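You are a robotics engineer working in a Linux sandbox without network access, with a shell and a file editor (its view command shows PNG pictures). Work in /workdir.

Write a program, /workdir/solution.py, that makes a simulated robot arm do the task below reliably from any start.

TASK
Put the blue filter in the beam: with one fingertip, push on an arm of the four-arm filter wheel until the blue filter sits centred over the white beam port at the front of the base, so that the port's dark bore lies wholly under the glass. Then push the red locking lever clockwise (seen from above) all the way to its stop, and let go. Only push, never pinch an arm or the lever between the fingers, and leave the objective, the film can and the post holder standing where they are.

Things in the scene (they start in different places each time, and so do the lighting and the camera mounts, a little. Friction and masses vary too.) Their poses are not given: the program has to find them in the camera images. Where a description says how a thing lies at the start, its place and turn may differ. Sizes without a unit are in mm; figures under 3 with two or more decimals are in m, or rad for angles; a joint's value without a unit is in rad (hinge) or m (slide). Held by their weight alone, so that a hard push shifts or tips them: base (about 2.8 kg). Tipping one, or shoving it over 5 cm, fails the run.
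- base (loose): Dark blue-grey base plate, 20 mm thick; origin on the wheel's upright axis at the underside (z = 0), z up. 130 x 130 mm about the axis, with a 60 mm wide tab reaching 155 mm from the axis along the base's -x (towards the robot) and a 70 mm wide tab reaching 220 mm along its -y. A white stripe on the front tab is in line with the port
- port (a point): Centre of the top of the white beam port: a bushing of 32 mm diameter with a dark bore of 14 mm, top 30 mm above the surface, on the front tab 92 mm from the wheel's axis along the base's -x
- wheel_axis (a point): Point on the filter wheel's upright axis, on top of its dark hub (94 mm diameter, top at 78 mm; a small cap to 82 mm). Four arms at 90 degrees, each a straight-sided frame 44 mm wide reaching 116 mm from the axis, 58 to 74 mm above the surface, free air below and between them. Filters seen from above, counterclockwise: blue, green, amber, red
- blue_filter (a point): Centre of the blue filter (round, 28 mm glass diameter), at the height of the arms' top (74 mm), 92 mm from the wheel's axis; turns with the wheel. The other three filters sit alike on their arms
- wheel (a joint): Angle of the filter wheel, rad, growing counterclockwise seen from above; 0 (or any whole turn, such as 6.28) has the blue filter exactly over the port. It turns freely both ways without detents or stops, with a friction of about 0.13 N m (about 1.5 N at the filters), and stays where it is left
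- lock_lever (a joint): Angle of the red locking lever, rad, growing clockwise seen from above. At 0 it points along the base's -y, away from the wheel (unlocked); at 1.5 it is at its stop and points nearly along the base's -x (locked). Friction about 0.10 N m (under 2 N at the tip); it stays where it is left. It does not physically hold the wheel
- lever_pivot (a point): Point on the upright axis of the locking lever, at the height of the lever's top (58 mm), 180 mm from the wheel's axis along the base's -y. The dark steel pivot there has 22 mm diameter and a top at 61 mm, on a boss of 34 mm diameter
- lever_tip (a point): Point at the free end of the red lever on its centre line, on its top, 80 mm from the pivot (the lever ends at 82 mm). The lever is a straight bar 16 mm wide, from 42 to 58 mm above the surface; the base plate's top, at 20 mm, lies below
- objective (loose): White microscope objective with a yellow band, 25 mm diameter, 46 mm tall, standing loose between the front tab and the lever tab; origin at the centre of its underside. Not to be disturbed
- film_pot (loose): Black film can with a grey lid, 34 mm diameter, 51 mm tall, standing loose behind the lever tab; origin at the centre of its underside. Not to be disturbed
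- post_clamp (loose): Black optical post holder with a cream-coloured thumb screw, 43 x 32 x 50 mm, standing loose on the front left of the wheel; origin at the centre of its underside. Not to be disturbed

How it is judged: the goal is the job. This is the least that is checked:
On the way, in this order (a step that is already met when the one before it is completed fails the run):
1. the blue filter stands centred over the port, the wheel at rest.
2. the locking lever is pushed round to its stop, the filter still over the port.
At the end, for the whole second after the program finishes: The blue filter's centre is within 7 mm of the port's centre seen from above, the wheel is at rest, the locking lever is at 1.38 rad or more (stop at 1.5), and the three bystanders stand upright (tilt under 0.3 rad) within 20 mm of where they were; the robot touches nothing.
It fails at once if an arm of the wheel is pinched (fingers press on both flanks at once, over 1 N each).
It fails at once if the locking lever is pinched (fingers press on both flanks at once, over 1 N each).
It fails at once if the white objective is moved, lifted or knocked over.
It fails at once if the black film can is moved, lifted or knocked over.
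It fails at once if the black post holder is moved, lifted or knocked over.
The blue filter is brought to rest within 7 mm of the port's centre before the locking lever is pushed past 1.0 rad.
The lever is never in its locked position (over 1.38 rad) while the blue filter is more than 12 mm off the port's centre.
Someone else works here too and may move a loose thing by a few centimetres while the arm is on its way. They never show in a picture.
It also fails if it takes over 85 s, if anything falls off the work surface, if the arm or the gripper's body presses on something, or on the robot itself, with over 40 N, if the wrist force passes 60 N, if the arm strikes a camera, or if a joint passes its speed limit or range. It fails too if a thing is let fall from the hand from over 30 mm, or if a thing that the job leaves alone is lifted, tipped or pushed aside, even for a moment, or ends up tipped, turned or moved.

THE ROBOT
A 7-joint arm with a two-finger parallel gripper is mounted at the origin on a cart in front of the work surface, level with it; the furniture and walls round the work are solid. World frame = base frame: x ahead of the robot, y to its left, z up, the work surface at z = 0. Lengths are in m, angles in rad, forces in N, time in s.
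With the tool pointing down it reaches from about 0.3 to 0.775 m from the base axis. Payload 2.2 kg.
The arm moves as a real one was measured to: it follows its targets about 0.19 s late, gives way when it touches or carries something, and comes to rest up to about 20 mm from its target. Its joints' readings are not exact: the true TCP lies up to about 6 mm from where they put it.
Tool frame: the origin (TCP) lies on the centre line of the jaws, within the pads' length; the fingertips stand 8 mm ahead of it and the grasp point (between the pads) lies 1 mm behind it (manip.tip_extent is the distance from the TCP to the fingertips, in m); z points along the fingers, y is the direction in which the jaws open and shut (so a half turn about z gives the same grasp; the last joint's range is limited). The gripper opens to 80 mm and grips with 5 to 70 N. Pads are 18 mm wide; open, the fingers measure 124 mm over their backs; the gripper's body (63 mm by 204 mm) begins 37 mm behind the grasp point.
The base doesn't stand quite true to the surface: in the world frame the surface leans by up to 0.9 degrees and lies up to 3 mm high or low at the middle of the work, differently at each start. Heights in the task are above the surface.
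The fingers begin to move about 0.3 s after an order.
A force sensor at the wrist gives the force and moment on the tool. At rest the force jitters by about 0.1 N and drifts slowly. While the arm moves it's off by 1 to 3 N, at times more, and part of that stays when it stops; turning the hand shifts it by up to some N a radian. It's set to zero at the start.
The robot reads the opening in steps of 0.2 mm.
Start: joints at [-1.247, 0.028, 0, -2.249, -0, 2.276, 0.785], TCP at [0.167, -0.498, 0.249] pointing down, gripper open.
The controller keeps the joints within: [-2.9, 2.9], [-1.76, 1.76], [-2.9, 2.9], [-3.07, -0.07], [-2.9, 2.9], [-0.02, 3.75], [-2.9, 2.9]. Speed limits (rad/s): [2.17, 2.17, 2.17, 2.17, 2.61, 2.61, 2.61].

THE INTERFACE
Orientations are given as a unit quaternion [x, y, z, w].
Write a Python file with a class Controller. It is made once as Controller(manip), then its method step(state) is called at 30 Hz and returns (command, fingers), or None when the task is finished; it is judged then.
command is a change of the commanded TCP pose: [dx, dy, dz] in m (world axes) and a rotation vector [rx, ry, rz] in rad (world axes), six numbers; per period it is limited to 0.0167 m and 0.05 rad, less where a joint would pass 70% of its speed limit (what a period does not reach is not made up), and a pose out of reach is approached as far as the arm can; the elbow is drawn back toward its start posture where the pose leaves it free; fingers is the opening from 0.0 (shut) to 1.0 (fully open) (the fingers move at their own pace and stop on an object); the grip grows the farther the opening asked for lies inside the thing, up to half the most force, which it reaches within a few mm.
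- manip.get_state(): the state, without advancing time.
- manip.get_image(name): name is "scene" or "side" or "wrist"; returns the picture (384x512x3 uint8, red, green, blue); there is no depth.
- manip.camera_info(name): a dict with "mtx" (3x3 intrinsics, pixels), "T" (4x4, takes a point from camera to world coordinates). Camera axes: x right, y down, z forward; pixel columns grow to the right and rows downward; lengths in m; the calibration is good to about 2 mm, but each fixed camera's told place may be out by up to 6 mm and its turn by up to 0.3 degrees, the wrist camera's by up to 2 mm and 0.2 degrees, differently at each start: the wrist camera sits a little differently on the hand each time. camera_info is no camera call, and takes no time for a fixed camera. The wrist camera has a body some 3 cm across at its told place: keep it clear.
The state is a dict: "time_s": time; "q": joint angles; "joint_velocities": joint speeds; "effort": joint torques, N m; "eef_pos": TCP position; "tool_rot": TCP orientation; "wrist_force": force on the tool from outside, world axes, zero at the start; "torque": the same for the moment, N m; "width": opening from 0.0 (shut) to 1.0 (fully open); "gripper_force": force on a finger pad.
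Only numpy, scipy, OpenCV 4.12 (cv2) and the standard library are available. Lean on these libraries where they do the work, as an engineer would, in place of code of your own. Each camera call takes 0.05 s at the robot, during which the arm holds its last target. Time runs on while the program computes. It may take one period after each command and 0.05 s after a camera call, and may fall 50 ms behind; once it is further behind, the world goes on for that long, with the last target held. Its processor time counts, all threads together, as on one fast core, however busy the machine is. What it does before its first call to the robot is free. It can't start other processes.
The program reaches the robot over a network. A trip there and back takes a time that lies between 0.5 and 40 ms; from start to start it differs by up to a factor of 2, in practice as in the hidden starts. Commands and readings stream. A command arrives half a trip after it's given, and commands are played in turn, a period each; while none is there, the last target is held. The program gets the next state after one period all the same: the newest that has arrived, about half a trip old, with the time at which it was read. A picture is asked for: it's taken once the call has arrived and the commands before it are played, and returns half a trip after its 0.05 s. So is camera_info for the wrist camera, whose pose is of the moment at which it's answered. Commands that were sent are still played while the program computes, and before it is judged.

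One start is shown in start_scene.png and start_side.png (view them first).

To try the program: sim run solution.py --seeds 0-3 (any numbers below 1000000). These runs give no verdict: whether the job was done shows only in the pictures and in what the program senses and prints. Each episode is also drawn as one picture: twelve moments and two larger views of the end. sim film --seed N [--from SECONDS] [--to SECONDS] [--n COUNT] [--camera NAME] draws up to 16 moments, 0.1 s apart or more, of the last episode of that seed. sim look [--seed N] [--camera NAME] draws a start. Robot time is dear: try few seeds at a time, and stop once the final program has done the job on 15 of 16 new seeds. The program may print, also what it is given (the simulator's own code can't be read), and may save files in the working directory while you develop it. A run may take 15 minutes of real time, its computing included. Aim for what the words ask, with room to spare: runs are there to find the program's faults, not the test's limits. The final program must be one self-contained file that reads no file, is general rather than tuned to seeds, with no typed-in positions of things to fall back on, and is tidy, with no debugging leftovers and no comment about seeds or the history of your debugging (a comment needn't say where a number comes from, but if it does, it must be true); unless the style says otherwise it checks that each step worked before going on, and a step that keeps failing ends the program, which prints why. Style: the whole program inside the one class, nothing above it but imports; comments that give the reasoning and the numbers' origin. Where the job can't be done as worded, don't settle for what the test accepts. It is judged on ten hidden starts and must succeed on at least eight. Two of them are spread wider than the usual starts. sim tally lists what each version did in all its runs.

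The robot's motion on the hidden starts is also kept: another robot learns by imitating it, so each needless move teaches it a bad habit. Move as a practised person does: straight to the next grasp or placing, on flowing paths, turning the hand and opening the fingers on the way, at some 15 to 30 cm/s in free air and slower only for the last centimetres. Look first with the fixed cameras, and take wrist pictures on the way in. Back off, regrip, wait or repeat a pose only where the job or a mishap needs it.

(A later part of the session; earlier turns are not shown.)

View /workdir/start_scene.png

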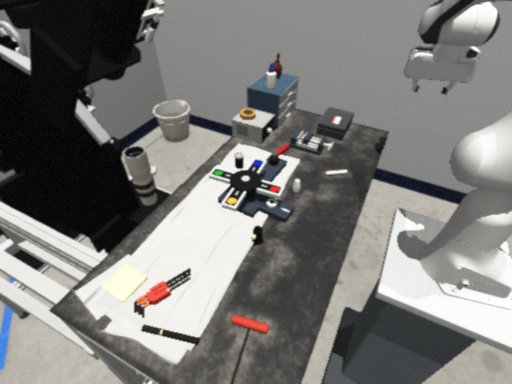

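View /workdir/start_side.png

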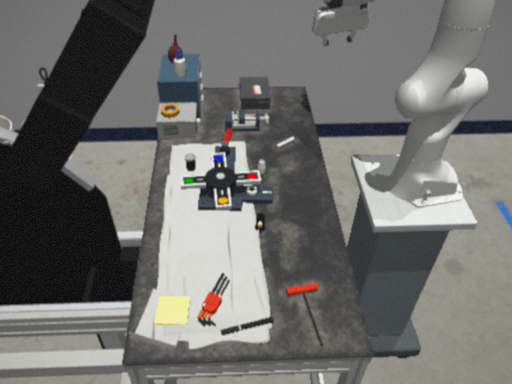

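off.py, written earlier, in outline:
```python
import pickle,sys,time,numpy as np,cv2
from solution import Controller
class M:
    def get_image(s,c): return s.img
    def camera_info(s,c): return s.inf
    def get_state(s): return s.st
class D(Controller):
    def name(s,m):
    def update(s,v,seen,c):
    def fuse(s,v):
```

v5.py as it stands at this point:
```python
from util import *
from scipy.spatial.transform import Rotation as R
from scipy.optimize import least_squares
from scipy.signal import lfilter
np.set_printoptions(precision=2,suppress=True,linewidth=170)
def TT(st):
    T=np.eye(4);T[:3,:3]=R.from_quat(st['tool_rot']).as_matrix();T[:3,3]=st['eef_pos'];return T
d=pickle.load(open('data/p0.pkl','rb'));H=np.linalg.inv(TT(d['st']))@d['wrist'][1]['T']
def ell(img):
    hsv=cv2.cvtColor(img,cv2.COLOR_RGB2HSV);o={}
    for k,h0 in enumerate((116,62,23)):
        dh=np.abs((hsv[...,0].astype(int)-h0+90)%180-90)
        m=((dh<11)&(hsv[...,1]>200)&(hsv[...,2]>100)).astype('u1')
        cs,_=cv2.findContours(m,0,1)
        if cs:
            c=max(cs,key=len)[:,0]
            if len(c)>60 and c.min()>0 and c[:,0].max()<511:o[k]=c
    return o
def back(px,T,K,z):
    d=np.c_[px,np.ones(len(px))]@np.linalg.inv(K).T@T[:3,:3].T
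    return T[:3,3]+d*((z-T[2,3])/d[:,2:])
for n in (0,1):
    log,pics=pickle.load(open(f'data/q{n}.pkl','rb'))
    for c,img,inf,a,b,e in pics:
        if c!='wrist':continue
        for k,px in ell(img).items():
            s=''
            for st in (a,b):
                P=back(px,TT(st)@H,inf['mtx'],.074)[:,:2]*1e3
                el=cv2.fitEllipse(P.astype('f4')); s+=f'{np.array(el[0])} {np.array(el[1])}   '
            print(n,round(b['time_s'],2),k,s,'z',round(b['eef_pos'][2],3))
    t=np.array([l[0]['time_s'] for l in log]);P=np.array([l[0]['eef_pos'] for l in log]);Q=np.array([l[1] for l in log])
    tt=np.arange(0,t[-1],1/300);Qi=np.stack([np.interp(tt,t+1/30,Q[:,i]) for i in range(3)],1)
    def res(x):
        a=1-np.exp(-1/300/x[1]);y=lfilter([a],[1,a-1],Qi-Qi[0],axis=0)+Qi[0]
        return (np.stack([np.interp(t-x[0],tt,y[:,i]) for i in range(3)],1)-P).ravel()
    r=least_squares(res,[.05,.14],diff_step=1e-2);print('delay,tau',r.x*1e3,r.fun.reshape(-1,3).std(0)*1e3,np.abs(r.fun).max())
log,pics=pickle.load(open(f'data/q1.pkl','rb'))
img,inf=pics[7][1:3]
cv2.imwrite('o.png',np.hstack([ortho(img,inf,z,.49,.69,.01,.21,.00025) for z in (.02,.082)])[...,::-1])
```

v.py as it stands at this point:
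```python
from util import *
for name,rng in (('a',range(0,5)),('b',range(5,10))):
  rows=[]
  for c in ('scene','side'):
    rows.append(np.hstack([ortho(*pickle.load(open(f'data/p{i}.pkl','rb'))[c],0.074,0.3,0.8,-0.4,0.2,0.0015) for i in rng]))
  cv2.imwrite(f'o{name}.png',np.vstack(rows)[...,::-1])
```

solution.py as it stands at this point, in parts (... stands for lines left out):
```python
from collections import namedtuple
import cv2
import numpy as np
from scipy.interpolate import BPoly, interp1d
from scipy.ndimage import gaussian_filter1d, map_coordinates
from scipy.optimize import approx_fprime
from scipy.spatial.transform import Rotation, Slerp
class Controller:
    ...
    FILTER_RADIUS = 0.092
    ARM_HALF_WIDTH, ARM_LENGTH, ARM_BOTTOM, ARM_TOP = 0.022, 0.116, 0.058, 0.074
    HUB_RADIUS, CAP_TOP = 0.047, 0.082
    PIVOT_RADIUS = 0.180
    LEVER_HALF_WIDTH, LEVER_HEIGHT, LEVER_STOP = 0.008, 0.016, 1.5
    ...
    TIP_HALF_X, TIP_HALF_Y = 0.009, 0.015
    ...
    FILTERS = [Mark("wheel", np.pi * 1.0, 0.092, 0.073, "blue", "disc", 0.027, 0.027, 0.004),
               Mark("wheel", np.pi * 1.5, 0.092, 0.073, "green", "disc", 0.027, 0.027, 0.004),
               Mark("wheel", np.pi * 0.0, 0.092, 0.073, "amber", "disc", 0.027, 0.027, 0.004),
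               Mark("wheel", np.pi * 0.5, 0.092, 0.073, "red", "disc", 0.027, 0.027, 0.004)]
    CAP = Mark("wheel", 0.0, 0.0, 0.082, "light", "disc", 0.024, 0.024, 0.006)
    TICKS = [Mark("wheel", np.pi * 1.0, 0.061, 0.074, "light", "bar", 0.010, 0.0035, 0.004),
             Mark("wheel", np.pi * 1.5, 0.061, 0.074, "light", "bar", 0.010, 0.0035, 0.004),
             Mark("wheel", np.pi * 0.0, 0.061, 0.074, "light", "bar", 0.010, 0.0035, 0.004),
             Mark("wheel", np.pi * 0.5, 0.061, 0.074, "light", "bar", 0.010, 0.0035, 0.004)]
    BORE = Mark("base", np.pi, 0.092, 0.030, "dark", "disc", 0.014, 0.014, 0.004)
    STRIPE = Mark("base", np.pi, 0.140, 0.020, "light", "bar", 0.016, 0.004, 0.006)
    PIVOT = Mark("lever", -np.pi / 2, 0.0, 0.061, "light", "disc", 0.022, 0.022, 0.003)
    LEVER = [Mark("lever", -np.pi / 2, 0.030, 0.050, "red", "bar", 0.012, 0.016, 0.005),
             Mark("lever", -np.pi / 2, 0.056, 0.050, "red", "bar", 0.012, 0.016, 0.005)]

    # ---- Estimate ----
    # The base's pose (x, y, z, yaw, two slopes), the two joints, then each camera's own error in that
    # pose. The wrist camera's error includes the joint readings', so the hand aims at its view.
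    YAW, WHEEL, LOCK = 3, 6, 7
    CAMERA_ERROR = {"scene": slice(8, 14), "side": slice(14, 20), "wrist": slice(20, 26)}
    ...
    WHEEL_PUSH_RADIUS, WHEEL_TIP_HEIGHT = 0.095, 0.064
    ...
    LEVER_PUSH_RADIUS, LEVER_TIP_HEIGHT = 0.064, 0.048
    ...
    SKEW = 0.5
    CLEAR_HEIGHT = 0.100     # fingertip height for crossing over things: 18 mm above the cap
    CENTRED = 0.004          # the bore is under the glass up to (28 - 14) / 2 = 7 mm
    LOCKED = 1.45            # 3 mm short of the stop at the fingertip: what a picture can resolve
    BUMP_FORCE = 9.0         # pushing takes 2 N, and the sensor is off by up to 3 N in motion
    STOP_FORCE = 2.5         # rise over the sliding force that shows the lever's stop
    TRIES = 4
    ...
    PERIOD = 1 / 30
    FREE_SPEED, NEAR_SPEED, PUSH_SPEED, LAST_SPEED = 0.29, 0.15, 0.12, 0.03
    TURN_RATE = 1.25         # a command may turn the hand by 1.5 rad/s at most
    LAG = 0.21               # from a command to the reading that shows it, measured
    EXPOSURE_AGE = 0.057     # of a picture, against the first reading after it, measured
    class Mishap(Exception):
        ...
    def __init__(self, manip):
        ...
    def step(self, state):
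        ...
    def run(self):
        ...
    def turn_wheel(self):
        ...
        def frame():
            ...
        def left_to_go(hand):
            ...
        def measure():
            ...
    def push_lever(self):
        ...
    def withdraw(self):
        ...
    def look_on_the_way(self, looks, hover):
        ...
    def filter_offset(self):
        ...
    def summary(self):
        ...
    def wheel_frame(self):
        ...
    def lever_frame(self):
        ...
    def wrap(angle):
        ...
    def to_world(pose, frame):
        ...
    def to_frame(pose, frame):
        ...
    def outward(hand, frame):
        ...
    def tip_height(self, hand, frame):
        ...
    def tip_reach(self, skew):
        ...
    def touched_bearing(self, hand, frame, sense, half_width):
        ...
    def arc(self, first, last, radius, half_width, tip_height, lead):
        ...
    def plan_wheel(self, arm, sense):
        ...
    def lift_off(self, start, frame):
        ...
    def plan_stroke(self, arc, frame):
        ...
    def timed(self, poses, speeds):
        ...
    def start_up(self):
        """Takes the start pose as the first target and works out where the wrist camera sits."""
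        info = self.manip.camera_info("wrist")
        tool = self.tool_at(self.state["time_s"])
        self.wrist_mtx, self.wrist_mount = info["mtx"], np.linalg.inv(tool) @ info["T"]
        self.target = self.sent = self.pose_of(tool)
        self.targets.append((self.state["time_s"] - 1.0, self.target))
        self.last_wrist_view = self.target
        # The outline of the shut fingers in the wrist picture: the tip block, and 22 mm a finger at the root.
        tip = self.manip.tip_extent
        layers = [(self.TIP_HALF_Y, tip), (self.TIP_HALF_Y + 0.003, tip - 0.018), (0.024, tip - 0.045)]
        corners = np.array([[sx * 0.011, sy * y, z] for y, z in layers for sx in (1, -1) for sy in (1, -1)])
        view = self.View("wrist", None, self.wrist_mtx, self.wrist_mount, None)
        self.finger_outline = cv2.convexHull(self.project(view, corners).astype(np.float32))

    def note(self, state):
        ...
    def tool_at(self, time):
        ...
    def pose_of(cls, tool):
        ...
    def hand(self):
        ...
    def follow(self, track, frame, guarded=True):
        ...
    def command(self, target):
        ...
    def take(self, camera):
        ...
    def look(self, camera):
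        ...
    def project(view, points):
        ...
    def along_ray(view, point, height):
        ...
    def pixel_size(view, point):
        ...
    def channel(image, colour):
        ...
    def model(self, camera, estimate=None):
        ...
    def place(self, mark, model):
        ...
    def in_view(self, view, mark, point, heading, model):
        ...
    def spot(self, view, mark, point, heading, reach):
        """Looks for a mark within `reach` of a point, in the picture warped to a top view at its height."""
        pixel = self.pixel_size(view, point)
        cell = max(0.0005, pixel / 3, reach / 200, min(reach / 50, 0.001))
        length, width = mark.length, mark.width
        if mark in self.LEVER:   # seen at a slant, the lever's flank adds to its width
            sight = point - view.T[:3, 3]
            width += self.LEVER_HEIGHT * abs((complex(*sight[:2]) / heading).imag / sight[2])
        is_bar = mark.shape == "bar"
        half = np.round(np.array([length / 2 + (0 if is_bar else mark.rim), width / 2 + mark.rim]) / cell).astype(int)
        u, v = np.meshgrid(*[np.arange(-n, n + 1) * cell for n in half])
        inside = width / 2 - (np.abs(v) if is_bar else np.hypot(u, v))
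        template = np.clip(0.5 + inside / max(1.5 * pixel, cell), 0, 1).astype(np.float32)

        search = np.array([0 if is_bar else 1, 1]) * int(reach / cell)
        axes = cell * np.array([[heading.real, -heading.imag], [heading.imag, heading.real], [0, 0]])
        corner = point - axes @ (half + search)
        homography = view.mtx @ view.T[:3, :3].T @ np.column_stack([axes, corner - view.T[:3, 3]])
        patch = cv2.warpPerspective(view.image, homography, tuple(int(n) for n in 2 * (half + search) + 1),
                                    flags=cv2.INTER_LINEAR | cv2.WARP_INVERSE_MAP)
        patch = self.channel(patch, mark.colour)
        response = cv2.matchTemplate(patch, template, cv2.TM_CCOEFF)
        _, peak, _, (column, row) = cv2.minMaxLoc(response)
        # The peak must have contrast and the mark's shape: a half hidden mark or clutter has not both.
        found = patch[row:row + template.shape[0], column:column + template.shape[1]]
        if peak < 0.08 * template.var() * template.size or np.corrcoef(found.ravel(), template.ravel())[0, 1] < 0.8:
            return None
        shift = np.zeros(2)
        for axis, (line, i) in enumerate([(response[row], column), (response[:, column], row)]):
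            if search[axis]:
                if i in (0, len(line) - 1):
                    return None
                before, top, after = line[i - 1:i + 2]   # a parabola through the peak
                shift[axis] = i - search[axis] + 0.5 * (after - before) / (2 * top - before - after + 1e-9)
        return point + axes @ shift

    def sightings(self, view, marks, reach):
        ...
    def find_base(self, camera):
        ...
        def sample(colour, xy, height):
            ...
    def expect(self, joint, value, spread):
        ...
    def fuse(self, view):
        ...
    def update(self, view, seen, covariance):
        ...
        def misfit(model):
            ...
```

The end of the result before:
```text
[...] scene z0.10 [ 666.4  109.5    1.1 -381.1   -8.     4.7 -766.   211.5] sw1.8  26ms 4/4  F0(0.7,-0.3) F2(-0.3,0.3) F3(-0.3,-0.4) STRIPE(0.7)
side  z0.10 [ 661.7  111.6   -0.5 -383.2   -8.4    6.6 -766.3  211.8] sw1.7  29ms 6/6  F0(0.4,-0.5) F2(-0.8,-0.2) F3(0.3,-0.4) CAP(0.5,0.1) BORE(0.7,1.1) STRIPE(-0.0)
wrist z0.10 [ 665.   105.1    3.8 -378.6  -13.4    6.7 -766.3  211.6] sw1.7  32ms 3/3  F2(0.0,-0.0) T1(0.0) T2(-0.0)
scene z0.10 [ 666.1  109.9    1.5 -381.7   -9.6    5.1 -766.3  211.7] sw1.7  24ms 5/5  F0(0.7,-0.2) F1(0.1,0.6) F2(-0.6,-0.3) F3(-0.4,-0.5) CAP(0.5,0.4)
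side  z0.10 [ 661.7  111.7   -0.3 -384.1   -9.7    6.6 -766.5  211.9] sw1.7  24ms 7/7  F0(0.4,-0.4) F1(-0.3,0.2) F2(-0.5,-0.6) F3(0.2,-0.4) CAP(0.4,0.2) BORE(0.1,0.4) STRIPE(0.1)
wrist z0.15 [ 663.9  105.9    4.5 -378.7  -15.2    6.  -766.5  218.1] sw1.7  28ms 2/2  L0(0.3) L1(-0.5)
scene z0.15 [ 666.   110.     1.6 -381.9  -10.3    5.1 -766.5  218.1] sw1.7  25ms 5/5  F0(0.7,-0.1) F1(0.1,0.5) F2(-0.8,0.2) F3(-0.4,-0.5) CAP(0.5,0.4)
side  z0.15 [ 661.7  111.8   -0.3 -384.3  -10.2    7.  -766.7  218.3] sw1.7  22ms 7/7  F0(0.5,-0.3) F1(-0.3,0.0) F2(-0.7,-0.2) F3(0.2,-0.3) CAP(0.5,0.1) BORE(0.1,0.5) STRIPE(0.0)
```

```bash
cd /workdir; cat > off2.py <<'E'
from off import *
import solution
tiles=[]
om=cv2.matchTemplate
cur={}
def mt(p,t,m):
    r=om(p,t,m);_,pk,_,(c,w)=cv2.minMaxLoc(r);f=p[w:w+t.shape[0],c:c+t.shape[1]]
    cur['v']=(p,t,pk/t.var()/t.size,np.corrcoef(f.ravel(),t.ravel())[0,1]);return r
cv2.matchTemplate=mt
class E(D):
    def spot(s,v,k,p,h,reach):
        r=super().spot(v,k,p,h,reach)
        if reach<.02 and s.name(k) in s.want:
            pa,t,a,n=cur['v'];im=np.zeros((130,160),'u1');q=cv2.resize(pa,None,fx=1.2,fy=1.2)[:110,:160] if k.shape=='disc' else cv2.resize(np.vstack([pa,t]),None,fx=1.6,fy=1.6)[:110]
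            im[:q.shape[0],:q.shape[1]]=q*255;cv2.putText(im,f'{s.name(k)} {a:.2f} {n:.2f} {int(r is not None)}{int(s.in_view(v,k,p,h,s.model(v.camera)))}',(0,125),0,.45,255);tiles.append(im)
        return r
d0=pickle.load(open('data/p0.pkl','rb'))
def new():
    m=M();c=E(m);m.st=d0['st'];m.inf=d0['wrist'][1];c.note(m.st);c.start_up();return m,c
for i in range(8):
    d=pickle.load(open(f'data/p{i}.pkl','rb'))
    for cam in ('scene','side'):
        m,c=new();c.want=('STRIPE','L0','L1');m.img,m.inf=d[cam];c.find_base(cam)
log,pics=pickle.load(open(f'data/q0.pkl','rb'));m,c=new()
for j,(cam,img,inf,a,b,e) in enumerate(pics):
    m.img,m.inf,m.st=img,inf,b;c.note(a);c.want=('F1','F2','CAP') if cam=='wrist' else ()
    c.look(cam) if j else c.find_base(cam)
tiles+=[tiles[0]*0]*(-len(tiles)%12)
cv2.imwrite('o.png',np.vstack([np.hstack(tiles[i:i+12]) for i in range(0,len(tiles),12)]))
print(c.finger_outline[:,0])
E
python3 off2.py 2>&1 | tail -9
```

View /workdir/o.png

```text
wrist z0.15 [  495.    137.5     6.9   -65.9    -4.4     1.3 -1613.7   308.6] sw3.6  25ms 3/3  L0(-0.3) L1(-0.4) PIVOT(0.1,0.6)
scene z0.15 [  488.    139.4     0.6   -71.5    -2.     10.3 -1613.8   307.4] sw3.5  24ms 7/7  F0(0.3,-0.3) F1(0.5,0.1) F2(-0.5,-0.1) F3(-0.2,-0.2) CAP(0.4,0.2) L0(-0.2) L1(0.6)
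side  z0.15 [  489.8   139.8   -10.2   -68.     -3.1    11.7 -1614.    305.9] sw3.5  22ms 7/7  F0(0.4,0.1) F1(0.6,0.4) F2(-0.7,-0.3) F3(-0.2,-0.4) CAP(0.3,-0.1) L0(0.5) L1(0.8)
[[366.7 424.2]
 [356.  497.1]
 [130.4 496.7]
 [115.2 423.8]
 [201.  283.9]
 [298.2 284. ]]
```

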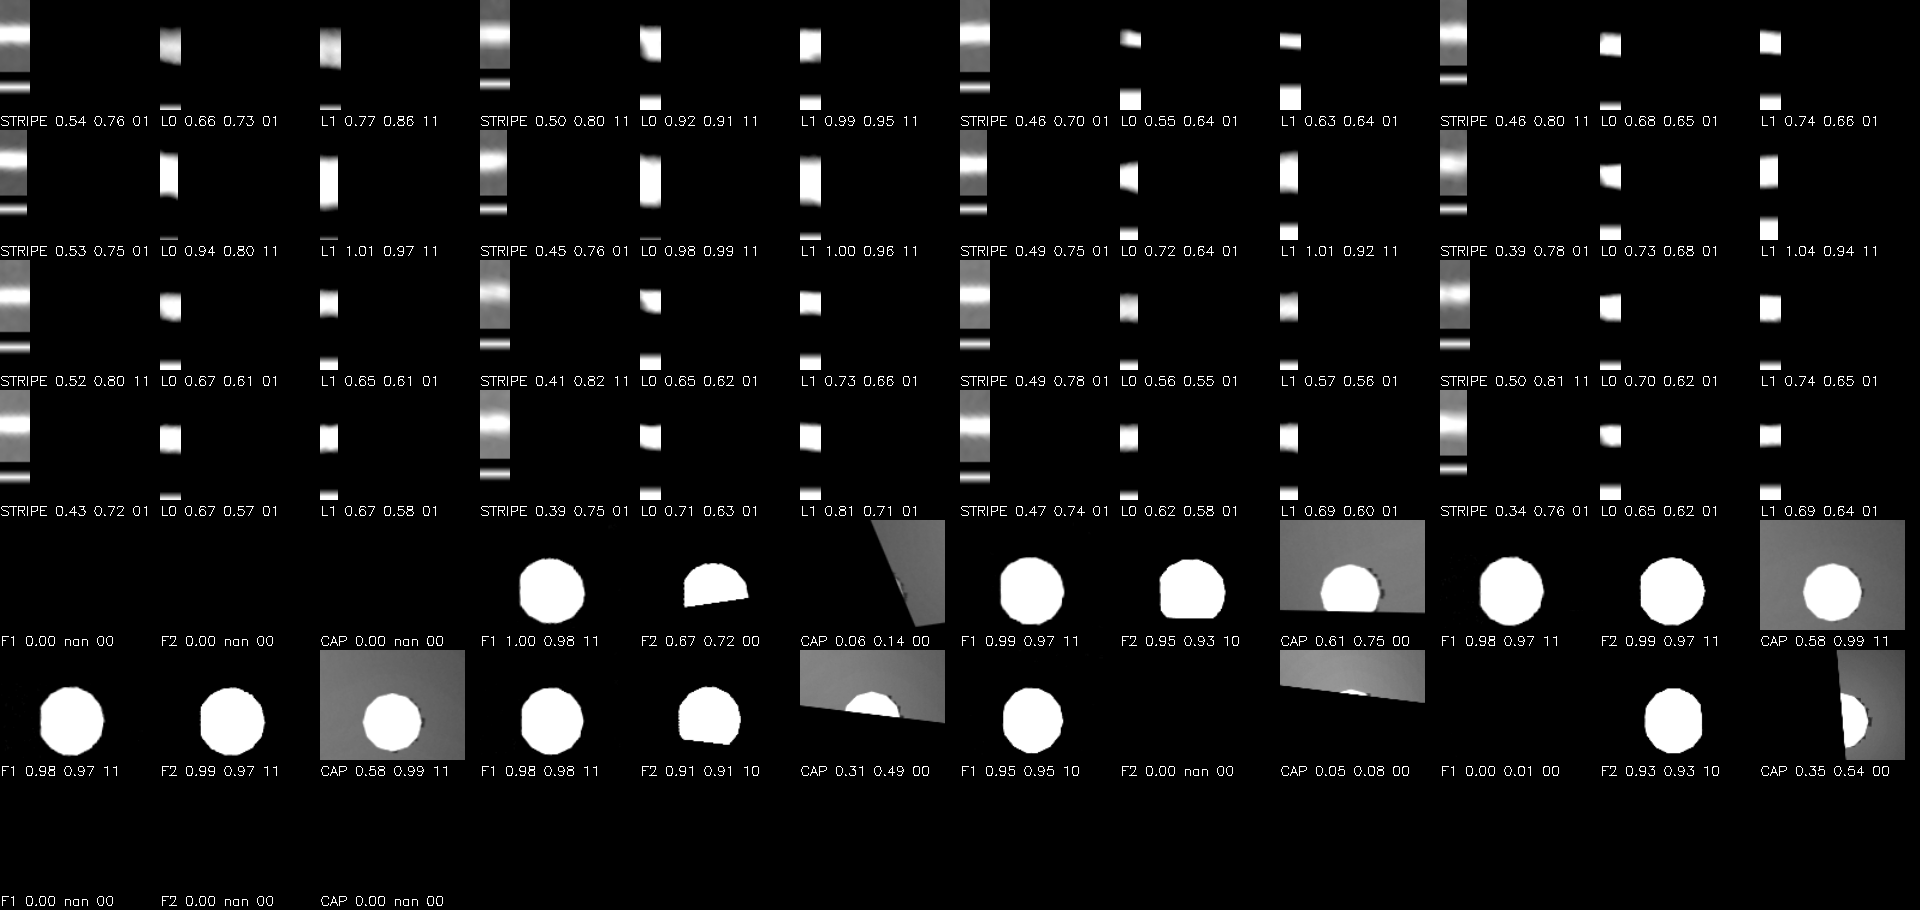

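```bash
cd /workdir; python3 - <<'E'
s=open('solution.py').read()
s=s.replace('''        inside = width / 2 - (np.abs(v) if is_bar else np.hypot(u, v))
        template = np.clip(0.5 + inside / max(1.5 * pixel, cell), 0, 1).astype(np.float32)
''','''        if is_bar:   # a bell-shaped profile centres on the bar whatever its apparent width
            template = np.exp(-0.5 * (v / np.hypot(0.35 * width, pixel)) ** 2)
        else:
            template = np.clip(0.5 + (width / 2 - np.hypot(u, v)) / max(1.5 * pixel, cell), 0, 1)
        template = template.astype(np.float32)
''')
s=s.replace('"bar", 0.016, 0.004, 0.006)','"bar", 0.016, 0.004, 0.008)').replace('"bar", 0.012, 0.016, 0.005)','"bar", 0.012, 0.016, 0.010)')
s=s.replace('''        tip = self.manip.tip_extent
        layers = [(self.TIP_HALF_Y, tip), (self.TIP_HALF_Y + 0.003, tip - 0.018), (0.024, tip - 0.045)]
        corners = np.array([[sx * 0.011, sy * y, z] for y, z in layers for sx in (1, -1) for sy in (1, -1)])
''','''        tip = self.manip.tip_extent
        layers = [(self.TIP_HALF_Y, tip), (0.026, tip - 0.027)]
        corners = np.array([[sx * 0.005, sy * y, z] for y, z in layers for sx in (1, -1) for sy in (1, -1)])
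''')
s=s.replace('''        pixel = self.pixel_size(view, point)
        cell''','''        pixel = self.pixel_size(view, point)
        cell''')
open('solution.py','w').write(s)
E
python3 off.py | cut -c1-220 | head -48
cat > devtail.py <<'E'

import pickle, time as _t, glob as _g
_Base = Controller
class Controller(_Base):
    TOUCH = __TOUCH__
    def __init__(s, m):
        super().__init__(m); s.log=[]; s.pics=[]; s.ev=[]
    def name(s,m):
        for n in ('CAP','BORE','STRIPE','PIVOT'):
            if m==getattr(s,n):return n[:3]
        for n in ('FILTERS','TICKS','LEVER'):
            if m in getattr(s,n):return n[0]+str(getattr(s,n).index(m))
    def update(s,v,seen,c):
        r=super().update(v,seen,c);s.last=(seen,r[2]);return r
    def fuse(s,v):
        t=_t.process_time();mv=super().fuse(v);t=_t.process_time()-t
        m=s.model(v.camera)
        s.ev.append(f"{s.state['time_s']:5.2f} {v.camera:5} z{v.hand[2]:.3f} "+' '.join(f'{x*1e3:7.1f}' for x in m[[0,1,2,3,6,7]])+f" sw{s.covariance[6,6]**.5*1e3:.0f} sl{s.covariance[7,7]**.5*1e3:.0f} {'MOVED' if mv else ''} {t*1e3:.0f}ms {s.last[1]}/{len(s.last[0])} "+' '.join(s.name(k) for k,_ in s.last[0]))
        s.pics.append((s.state['time_s'],tuple(v)))
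        return mv
    def command(s,t):
        c=super().command(t)
        s.log.append((s.state,t.copy(),s.trim.copy(),s.hand(),s.model('wrist')))
        return c
    def run(s):
        yield from super().run()
        s.ev.append(f"end {s.state['time_s']:.2f}")
        if s.TOUCH:
            f=s.wheel_frame(); st=s.to_frame(s.target,f)
            tr=s.timed(np.array([st,[-.1,0,.2,0],[-.03,0,.11,0],[-.03,0,.097,0]]),np.array([.2,.2,.2,.05]))
            for i,c in enumerate(s.follow(tr,s.wheel_frame)):
                yield c
            for _ in range(20): yield s.command(s.target)
            s.look('wrist');f0=s.state['wrist_force'][2];f=s.wheel_frame()
            for i in range(120):
                yield s.command(s.target-[0,0,.0002,0])
                df=s.state['wrist_force'][2]-f0
                if df>.7: s.ev.append(f'touch tip height {s.tip_height(s.hand(),f)*1e3:.1f} (hub 78) dF {df:.1f} target {s.tip_height(s.target,f)*1e3:.1f}')
                if df>4:break
            for i in range(15): yield s.command(s.target+[0,0,.002,0])
        print('\n'.join(s.ev))
        key='%.0f_%.0f'%tuple(s.log[0][4][:2]*1e3)
        print('saved',key)
        pickle.dump((s.log,s.pics),open(f'/workdir/data/r_{key}.pkl','wb'))
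E
cat > mk.sh <<'E'
(cat solution.py; sed "s/__TOUCH__/${1:-False}/" devtail.py) > dev.py
E
sh mk.sh True; sim run dev.py --seeds 0
```

```text
scene z0.25 [  488.2   139.      0.    -67.1    -1.4     6.3 -1620.    318. ] sw8.8  30ms 8/8  F0(0.1,-0.4) F1(0.5,0.4) F2(-0.7,-0.1) F3(-0.1,0.1) CAP(0.4,0.3) STRIPE(0.0) L0(-0.6) L1(0.5)
side  z0.25 [  489.7   144.6    -5.3   -61.5    -2.     11.5 -1620.5   338.1] sw9.4  23ms 8/8  F0(-0.1,-0.2) F1(-0.2,0.5) F2(-1.3,-0.1) F3(-0.5,-0.2) CAP(0.3,0.2) STRIPE(0.1) L0(-0.7) L1(0.4)
0.07593985000000014
scene z0.25 [ 507.1  184.5   -5.3  680.2   -4.9    4.4 2212.6  197.4] sw9.1  22ms 8/8  F0(-1.0,-0.2) F1(0.2,-0.2) F2(-0.1,0.2) F3(-0.6,0.2) CAP(-0.5,0.4) STRIPE(-0.0) L0(-0.7) L1(0.6)
side  z0.25 [ 502.8  182.6   -0.7  673.8   -7.8    0.5 2216.6  212. ] sw8.9  39ms 9/9  F0(-0.3,0.2) F1(0.3,-0.3) F2(-0.3,0.1) F3(-1.0,0.0) CAP(-0.4,0.0) BORE(1.6,0.2) STRIPE(-0.0) L0(-0.7) L1(0.3)
0.08767312300000007
scene z0.25 [  623.5    -3.5    -8.3  -732.4     0.6    14.  -2654.9   235.9] sw9.8  20ms 8/8  F0(-0.5,-0.4) F1(-0.5,-0.2) F2(-0.2,0.3) F3(-1.6,0.4) CAP(0.1,0.4) STRIPE(0.2) L0(-2.5) L1(1.6)
side  z0.25 [  633.6    -0.7    -7.   -724.4     4.8    15.4 -2659.5   248.9] sw9.7  21ms 8/8  F0(-0.3,-0.6) F1(-0.8,0.3) F2(-0.6,0.2) F3(-1.8,0.1) CAP(0.2,0.1) STRIPE(-0.1) L0(0.4) L1(-0.0)
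0.06714482
scene z0.25 [ 680.8   43.2    0.5 -187.     5.     1.4 1155.8   86.6] sw9.7  23ms 8/8  F0(-0.3,0.2) F1(-0.2,0.3) F2(-0.3,-0.5) F3(0.7,0.1) CAP(-0.1,-0.3) STRIPE(0.0) L0(0.6) L1(-0.5)
side  z0.25 [ 679.6   37.4    0.9 -189.8    4.8   -1.5 1155.4  102.6] sw9.5  20ms 8/8  F0(-0.2,0.2) F1(0.3,-0.0) F2(-0.1,-0.0) F3(0.4,-0.1) CAP(-0.2,0.1) STRIPE(-0.0) L0(0.4) L1(-0.2)
0.07400667900000002
scene z0.25 [  611.9   128.7     0.4  -239.7    -5.2    -1.2 -2626.5   123.7] sw9.2  22ms 8/8  F0(-0.2,0.0) F1(0.7,-0.3) F2(-0.1,0.6) F3(-0.5,-0.4) CAP(-0.2,0.6) STRIPE(-0.0) L0(0.3) L1(-0.3)
side  z0.25 [  612.5   130.1    -2.7  -235.     -5.7     2.8 -2633.1   181.4] sw8.8  23ms 9/9  F0(-0.4,0.1) F1(0.2,-0.4) F2(-0.1,0.7) F3(-0.8,-0.3) CAP(-0.2,0.4) BORE(-0.0,0.2) STRIPE(-0.1) L0(-0.8) L1(0.5)
0.07396679900000014
scene z0.25 [ 667.2  108.6   -0.1 -374.    -5.2    2.  -773.3  197.5] sw9.5  22ms 8/8  F0(0.6,-0.3) F1(0.4,0.7) F2(-1.0,-0.1) F3(-0.3,-0.3) CAP(0.6,0.4) STRIPE(-0.0) L0(0.4) L1(-0.2)
side  z0.25 [ 661.9  111.1   -1.1 -375.9   -4.2    3.9 -774.9  234.8] sw8.8  22ms 9/9  F0(0.2,-0.1) F1(0.0,0.4) F2(-1.0,-0.2) F3(0.2,-0.1) CAP(0.6,-0.0) BORE(0.0,0.3) STRIPE(-0.2) L0(-0.0) L1(0.1)
0.07068562200000006
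scene z0.25 [ 602.9   94.    -1.2 -380.7   -3.3    8.2  959.1  108.2] sw9.3  36ms 8/8  F0(0.7,0.1) F1(-1.2,0.5) F2(-0.1,-0.5) F3(-0.0,-0.0) CAP(0.2,-0.5) STRIPE(-0.1) L0(0.3) L1(0.0)
side  z0.25 [ 598.1   93.7   -2.6 -379.7   -3.7    9.7  957.3  160.2] sw9.3  26ms 8/8  F0(0.4,-0.1) F1(-1.3,0.5) F2(-0.2,-0.3) F3(-0.2,0.0) CAP(-0.0,-0.7) STRIPE(-0.1) L0(0.6) L1(-0.2)
0.09156132099999992
scene z0.25 [ 553.1   67.5   -3.3 -104.6    0.9    7.7 2162.3  276.2] sw9.3  29ms 8/8  F0(-1.0,0.3) F1(-0.1,-0.4) F2(0.1,0.2) F3(-0.2,-0.1) CAP(-0.8,0.2) STRIPE(-0.0) L0(-0.0) L1(0.1)
side  z0.25 [ 557.9   66.8   -1.3  -97.9    2.6    6.8 2159.4  311.9] sw9.5  29ms 8/8  F0(-0.3,0.3) F1(0.0,-0.4) F2(0.1,0.4) F3(-0.4,-0.3) CAP(-0.2,0.2) STRIPE(0.1) L0(-0.2) L1(0.1)
0.08641963899999983
scene z0.25 [  504.3   164.4    -0.7    -5.     -1.1    -1.4 -1352.5   187.9] sw8.4  32ms 9/9  F0(0.6,0.0) F1(0.1,-0.0) F2(-0.2,0.2) F3(-0.2,-0.2) CAP(0.2,-0.1) BORE(-0.4,1.2) STRIPE(-0.7) L0(-0.5) L1(0.1)
side  z0.25 [  497.    156.3     1.     -9.1    -4.3    -1.  -1349.9   194.7] sw9.3  31ms 8/8  F0(0.4,-0.2) F1(0.0,0.4) F2(-0.4,-0.2) F3(0.3,-0.0) CAP(0.4,-0.2) STRIPE(0.1) L0(-1.3) L1(0.7)
0.09095745599999994
scene z0.25 [  571.4   128.1    -4.3   210.6    -5.2     1.6 -2100.2   327.9] sw9.3  29ms 8/8  F0(0.2,-0.1) F1(-0.0,-0.1) F2(-0.4,0.5) F3(-1.0,-0.3) CAP(0.4,0.3) STRIPE(0.0) L0(-0.2) L1(0.2)
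side  z0.25 [  576.9   137.     -5.6   222.5    -4.5     6.2 -2106.2   407. ] sw9.8  28ms 7/7  F0(0.1,-0.3) F1(-0.7,0.3) F2(-0.6,0.0) F3(-1.2,-0.1) CAP(0.3,0.2) STRIPE(-0.1) L1(0.2)
0.08637594199999965
scene z0.25 [  488.2   139.      0.    -67.1    -1.4     6.3 -1620.    318. ] sw8.8  29ms 8/8  F0(0.1,-0.4) F1(0.5,0.4) F2(-0.7,-0.1) F3(-0.1,0.1) CAP(0.4,0.3) STRIPE(0.0) L0(-0.6) L1(0.5)
side  z0.25 [  489.6   143.8    -6.    -64.5    -3.     12.  -1619.3   316.4] sw6.6  28ms 8/8  F0(0.0,-0.0) F1(-0.2,0.5) F2(-1.2,0.1) F3(-0.4,-0.1) CAP(0.3,0.2) STRIPE(0.2) L0(-0.8) L1(0.0)
wrist z0.25 [  493.7   139.5    -1.    -64.4    -2.1     9.7 -1619.2   313.2] sw6.6  25ms 1/1  L1(0.1)
wrist z0.25 [  494.4   136.4     5.9   -71.8    -6.4     9.  -1612.    293.1] sw4.5  31ms 4/4  F1(0.2,0.3) STRIPE(-0.4) T1(0.0) T2(0.2)
wrist z0.25 [  495.9   140.3     6.    -66.     -6.1     7.5 -1611.8   292.2] sw4.1  33ms 6/6  F1(0.0,0.0) L0(0.5) L1(-0.1) T0(0.1) T1(-0.2) T2(0.1)
wrist z0.25 [  496.9   140.4     6.    -66.6    -4.4     4.8 -1611.8   293. ] sw4.0  33ms 6/6  F1(-0.2,-0.1) F2(0.2,0.0) CAP(-0.1,-0.1) T0(-0.0) T1(-0.0) T2(0.0)
wrist z0.24 [  496.8   140.6     6.3   -66.7    -3.2     2.8 -1611.6   294.1] sw4.0  34ms 6/6  F1(-0.1,-0.1) F2(0.2,0.0) CAP(-0.1,-0.1) T0(0.0) T1(-0.1) T2(0.0)
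wrist z0.16 [  496.6   142.      6.6   -66.8    -3.3     2.9 -1611.6   294.1] sw4.0  29ms 2/2  F1(0.0,0.0) T1(-0.1)
wrist z0.10 [  496.7   142.5     6.8   -66.7    -3.1     2.9 -1611.6   294.1] sw4.0  30ms 2/2  F1(0.0,0.1) T1(-0.1)
scene z0.10 [  488.2   139.1     0.3   -71.4    -3.5    10.2 -1612.5   295.4] sw3.7  28ms 5/5  F0(0.4,-0.4) F2(-0.4,-0.3) F3(-0.1,-0.3) CAP(0.4,0.1) STRIPE(0.3)
side  z0.10 [  489.9   138.8   -11.2   -69.5    -4.4     9.8 -1613.3   301.3] sw3.5  32ms 8/8  F0(0.4,0.3) F1(-3.9,-0.3) F2(-0.8,-0.5) F3(-0.3,-0.3) CAP(0.4,-0.3) STRIPE(0.5) L0(-0.6) L1(-0.1)
wrist z0.10 [  496.    139.1     6.1   -65.1    -4.5     2.1 -1613.3   301.3] sw3.5  27ms 2/2  T1(0.0) T2(-0.0)
scene z0.10 [  488.1   139.1     0.3   -70.9    -3.4     9.7 -1614.    302.3] sw3.3  25ms 6/6  F0(0.4,-0.4) F1(0.6,-0.1) F2(-0.2,-0.3) F3(-0.1,-0.2) CAP(0.4,0.1) STRIPE(0.3)
side  z0.10 [  489.8   139.4   -10.6   -68.5    -4.7    11.8 -1614.4   302. ] sw3.1  24ms 6/6  F0(0.5,0.2) F1(0.7,0.4) F2(-1.3,-0.4) F3(-0.2,-0.4) CAP(0.4,-0.1) STRIPE(0.4)
wrist z0.15 [  494.9   137.5     7.    -64.3    -5.6     1.3 -1615.2   313.2] sw3.0  24ms 3/3  L0(-0.2) L1(-0.3) PIVOT(0.1,0.5)
scene z0.15 [  488.    139.4     0.6   -69.3    -2.8    10.2 -1615.6   312.4] sw2.8  26ms 8/8  F0(0.3,-0.4) F1(0.5,-0.0) F2(-0.5,-0.1) F3(-0.2,-0.2) CAP(0.4,0.2) STRIPE(0.1) L0(0.5) L1(0.6)
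side  z0.15 [  489.7   139.8   -10.2   -66.7    -4.     12.  -1615.8   310.9] sw2.7  24ms 7/7  F0(0.4,0.1) F1(0.6,0.4) F2(-0.7,-0.3) F3(-0.2,-0.4) CAP(0.3,-0.1) STRIPE(0.2) L1(1.2)

seed 0: ran (26.53 s)
  peaks (forces smoothed over 0.04 s; joint_speed as a share of its limit): {'wrist_N': 32.21, 'joint_speed': 0.52}
  printed:
    Stroke on the lever broken off: the lever was not seen after the push.
    Stroke on the lever broken off: the hand met unexpected resistance.
    Stroke on the lever broken off: the hand met unexpected resistance.
    Stroke on the lever broken off: the hand met unexpected resistance.
    Giving up: 4 tries did not set the lever; blue filter 1.0 mm from the port's centre, lever at 1.35 rad.
     0.07 scene z0.246   488.2   138.9     0.0   -67.0 -1620.1   318.3 sw9 sl51  24ms 8/8 F0 F1 F2 F3 CAP STR L0 L1
     0.12 side  z0.246   489.7   144.0    -5.8   -64.4 -1619.5   317.2 sw7 sl39  28ms 8/8 F0 F1 F2 F3 CAP STR L0 L1
     2.51 side  z0.229   489.6   143.3    -6.6   -64.7 -1619.0   314.8 sw6 sl33  29ms 8/8 F0 F1 F2 F3 CAP STR L0 L1
     3.13 wrist z0.182   495.6   141.6     6.9   -61.1 -1618.6   317.1 sw5 sl33  32ms 4/4 F1 T0 T1 T2
     3.36 wrist z0.149   495.8   142.6     5.7   -60.8 -1618.6   317.6 sw5 sl33  30ms 3/3 F1 T0 T1
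     5.46 wrist z0.084   495.0   142.2     6.0   -61.2  -282.6   317.0 sw17 sl33  32ms 2/2 F1 T1
     6.03 wrist z0.079   495.0   142.0     6.3   -61.0     3.0   317.5 sw14 sl33  26ms 2/2 F1 T1
     7.05 side  z0.136   489.6   143.3    -6.6   -64.2    14.9   325.1 sw6 sl29  22ms 8/8 F0 F1 F2 F3 CAP STR L0 L1
     7.41 wrist z0.127   494.2   141.8     6.0   -62.9    15.1   322.5 sw6 sl25  28ms 2/2 L0 L1
    10.80 wrist z0.130   494.2   141.8     6.0   -62.9    15.1  1500.0 sw6 sl100  24ms 0/0 
    10.86 side  z0.136   492.6   151.2    -6.6  -306.8    15.1  1500.0 sw5 sl100 MOVED 34ms 6/6 F0 F1 F2 F3 CAP STR
    10.92 scene z0.141   490.7   147.7     1.1  -310.6    16.1  1500.0 sw5 sl100  19ms 6/6 F0 F1 F2 F3 CAP STR
    11.57 wrist z0.147   496.6   147.2     5.4  -307.3    16.0  1350.0 sw4 sl100  27ms 1/1 PIV
    11.63 side  z0.150   492.6   151.2    -6.5  -308.4    16.0  1350.0 sw4 sl100  26ms 6/6 F0 F1 F2 F3 CAP STR
    11.69 scene z0.152   490.7   147.8     1.3  -311.3    16.6  1350.0 sw4 sl100  28ms 6/6 F0 F1 F2 F3 CAP STR
    11.78 side  z0.154   492.6   151.3    -6.5  -308.9    16.5  1350.0 sw4 sl100  22ms 6/6 F0 F1 F2 F3 CAP STR
    12.42 wrist z0.134   496.6   147.2     5.4  -307.8    16.5  1350.0 sw4 sl100  18ms 0/0 
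    13.95 wrist z0.117   496.6   147.2     5.4  -307.8    16.5  1350.0 sw4 sl100  29ms 0/0 
    14.00 side  z0.124   492.8   152.1    -6.3  -303.9    16.6  1350.0 sw3 sl100  26ms 6/6 F0 F1 F2 F3 CAP STR
    14.06 scene z0.131   490.9   149.0     1.5  -304.0    17.2  1350.0 sw3 sl100  33ms 6/6 F0 F1 F2 F3 CAP STR
    14.15 side  z0.137   492.9   152.7    -6.2  -299.5    17.1  1350.0 sw3 sl100  20ms 6/6 F0 F1 F2 F3 CAP STR
    14.68 wrist z0.130   495.3   147.7     5.2  -299.2    17.1  1350.0 sw3 sl100  20ms 0/0 
    16.18 wrist z0.115   495.3   147.7     5.2  -299.2    17.1  1350.0 sw3 sl100  19ms 0/0 
    16.23 side  z0.123   493.0   152.8    -6.4  -294.8    15.8  1350.0 sw3 sl100  29ms 5/6 F0 F1 F2 F3 CAP STR
    16.29 scene z0.130   491.3   149.2     1.1  -296.2    15.2  1350.0 sw3 sl100  27ms 5/6 F0 F1 F2 F3 CAP STR
    16.38 side  z0.137   493.1   152.9    -6.7  -289.6    14.3  1350.0 sw3 sl100  37ms 5/6 F0 F1 F2 F3 CAP STR
    16.91 wrist z0.130   494.0   148.1     5.2  -290.9    14.3  1350.0 sw3 sl100  24ms 0/0 
    18.41 wrist z0.115   494.0   148.1     5.2  -290.9    14.3  1350.0 sw3 sl100  27ms 0/0 
    18.47 side  z0.124   493.1   152.8    -6.8  -288.3    13.2  1350.0 sw3 sl100  34ms 3/6 F0 F1 F2 F3 CAP STR
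    18.52 scene z0.130   491.3   149.2     0.9  -292.8    12.5  1350.0 sw3 sl100  41ms 2/6 F0 F1 F2 F3 CAP STR
    19.18 wrist z0.145   493.7   148.2     5.3  -288.8    12.5  1350.0 sw3 sl100  17ms 0/0 
    19.23 side  z0.148   493.1   153.2    -6.7  -285.1    11.6  1350.0 sw2 sl100  35ms 4/6 F0 F1 F2 F3 CAP STR
    19.29 scene z0.151   492.0   148.7    -0.2  -287.8    11.2  1350.0 sw2 sl100  33ms 4/6 F0 F1 F2 F3 CAP STR
    end 19.29
    22.52 wrist z0.099   499.2   156.6     4.3  -285.7    11.3  1350.0 sw2 sl100  31ms 1/1 CAP
    touch tip height 80.4 (hub 78) dF 0.8 target 77.6
    touch tip height 78.5 (hub 78) dF 8.5 target 76.8
    saved 489_142
seed 0 drawn, picture: /workdir/pics/film_13_0.png
1 run
```

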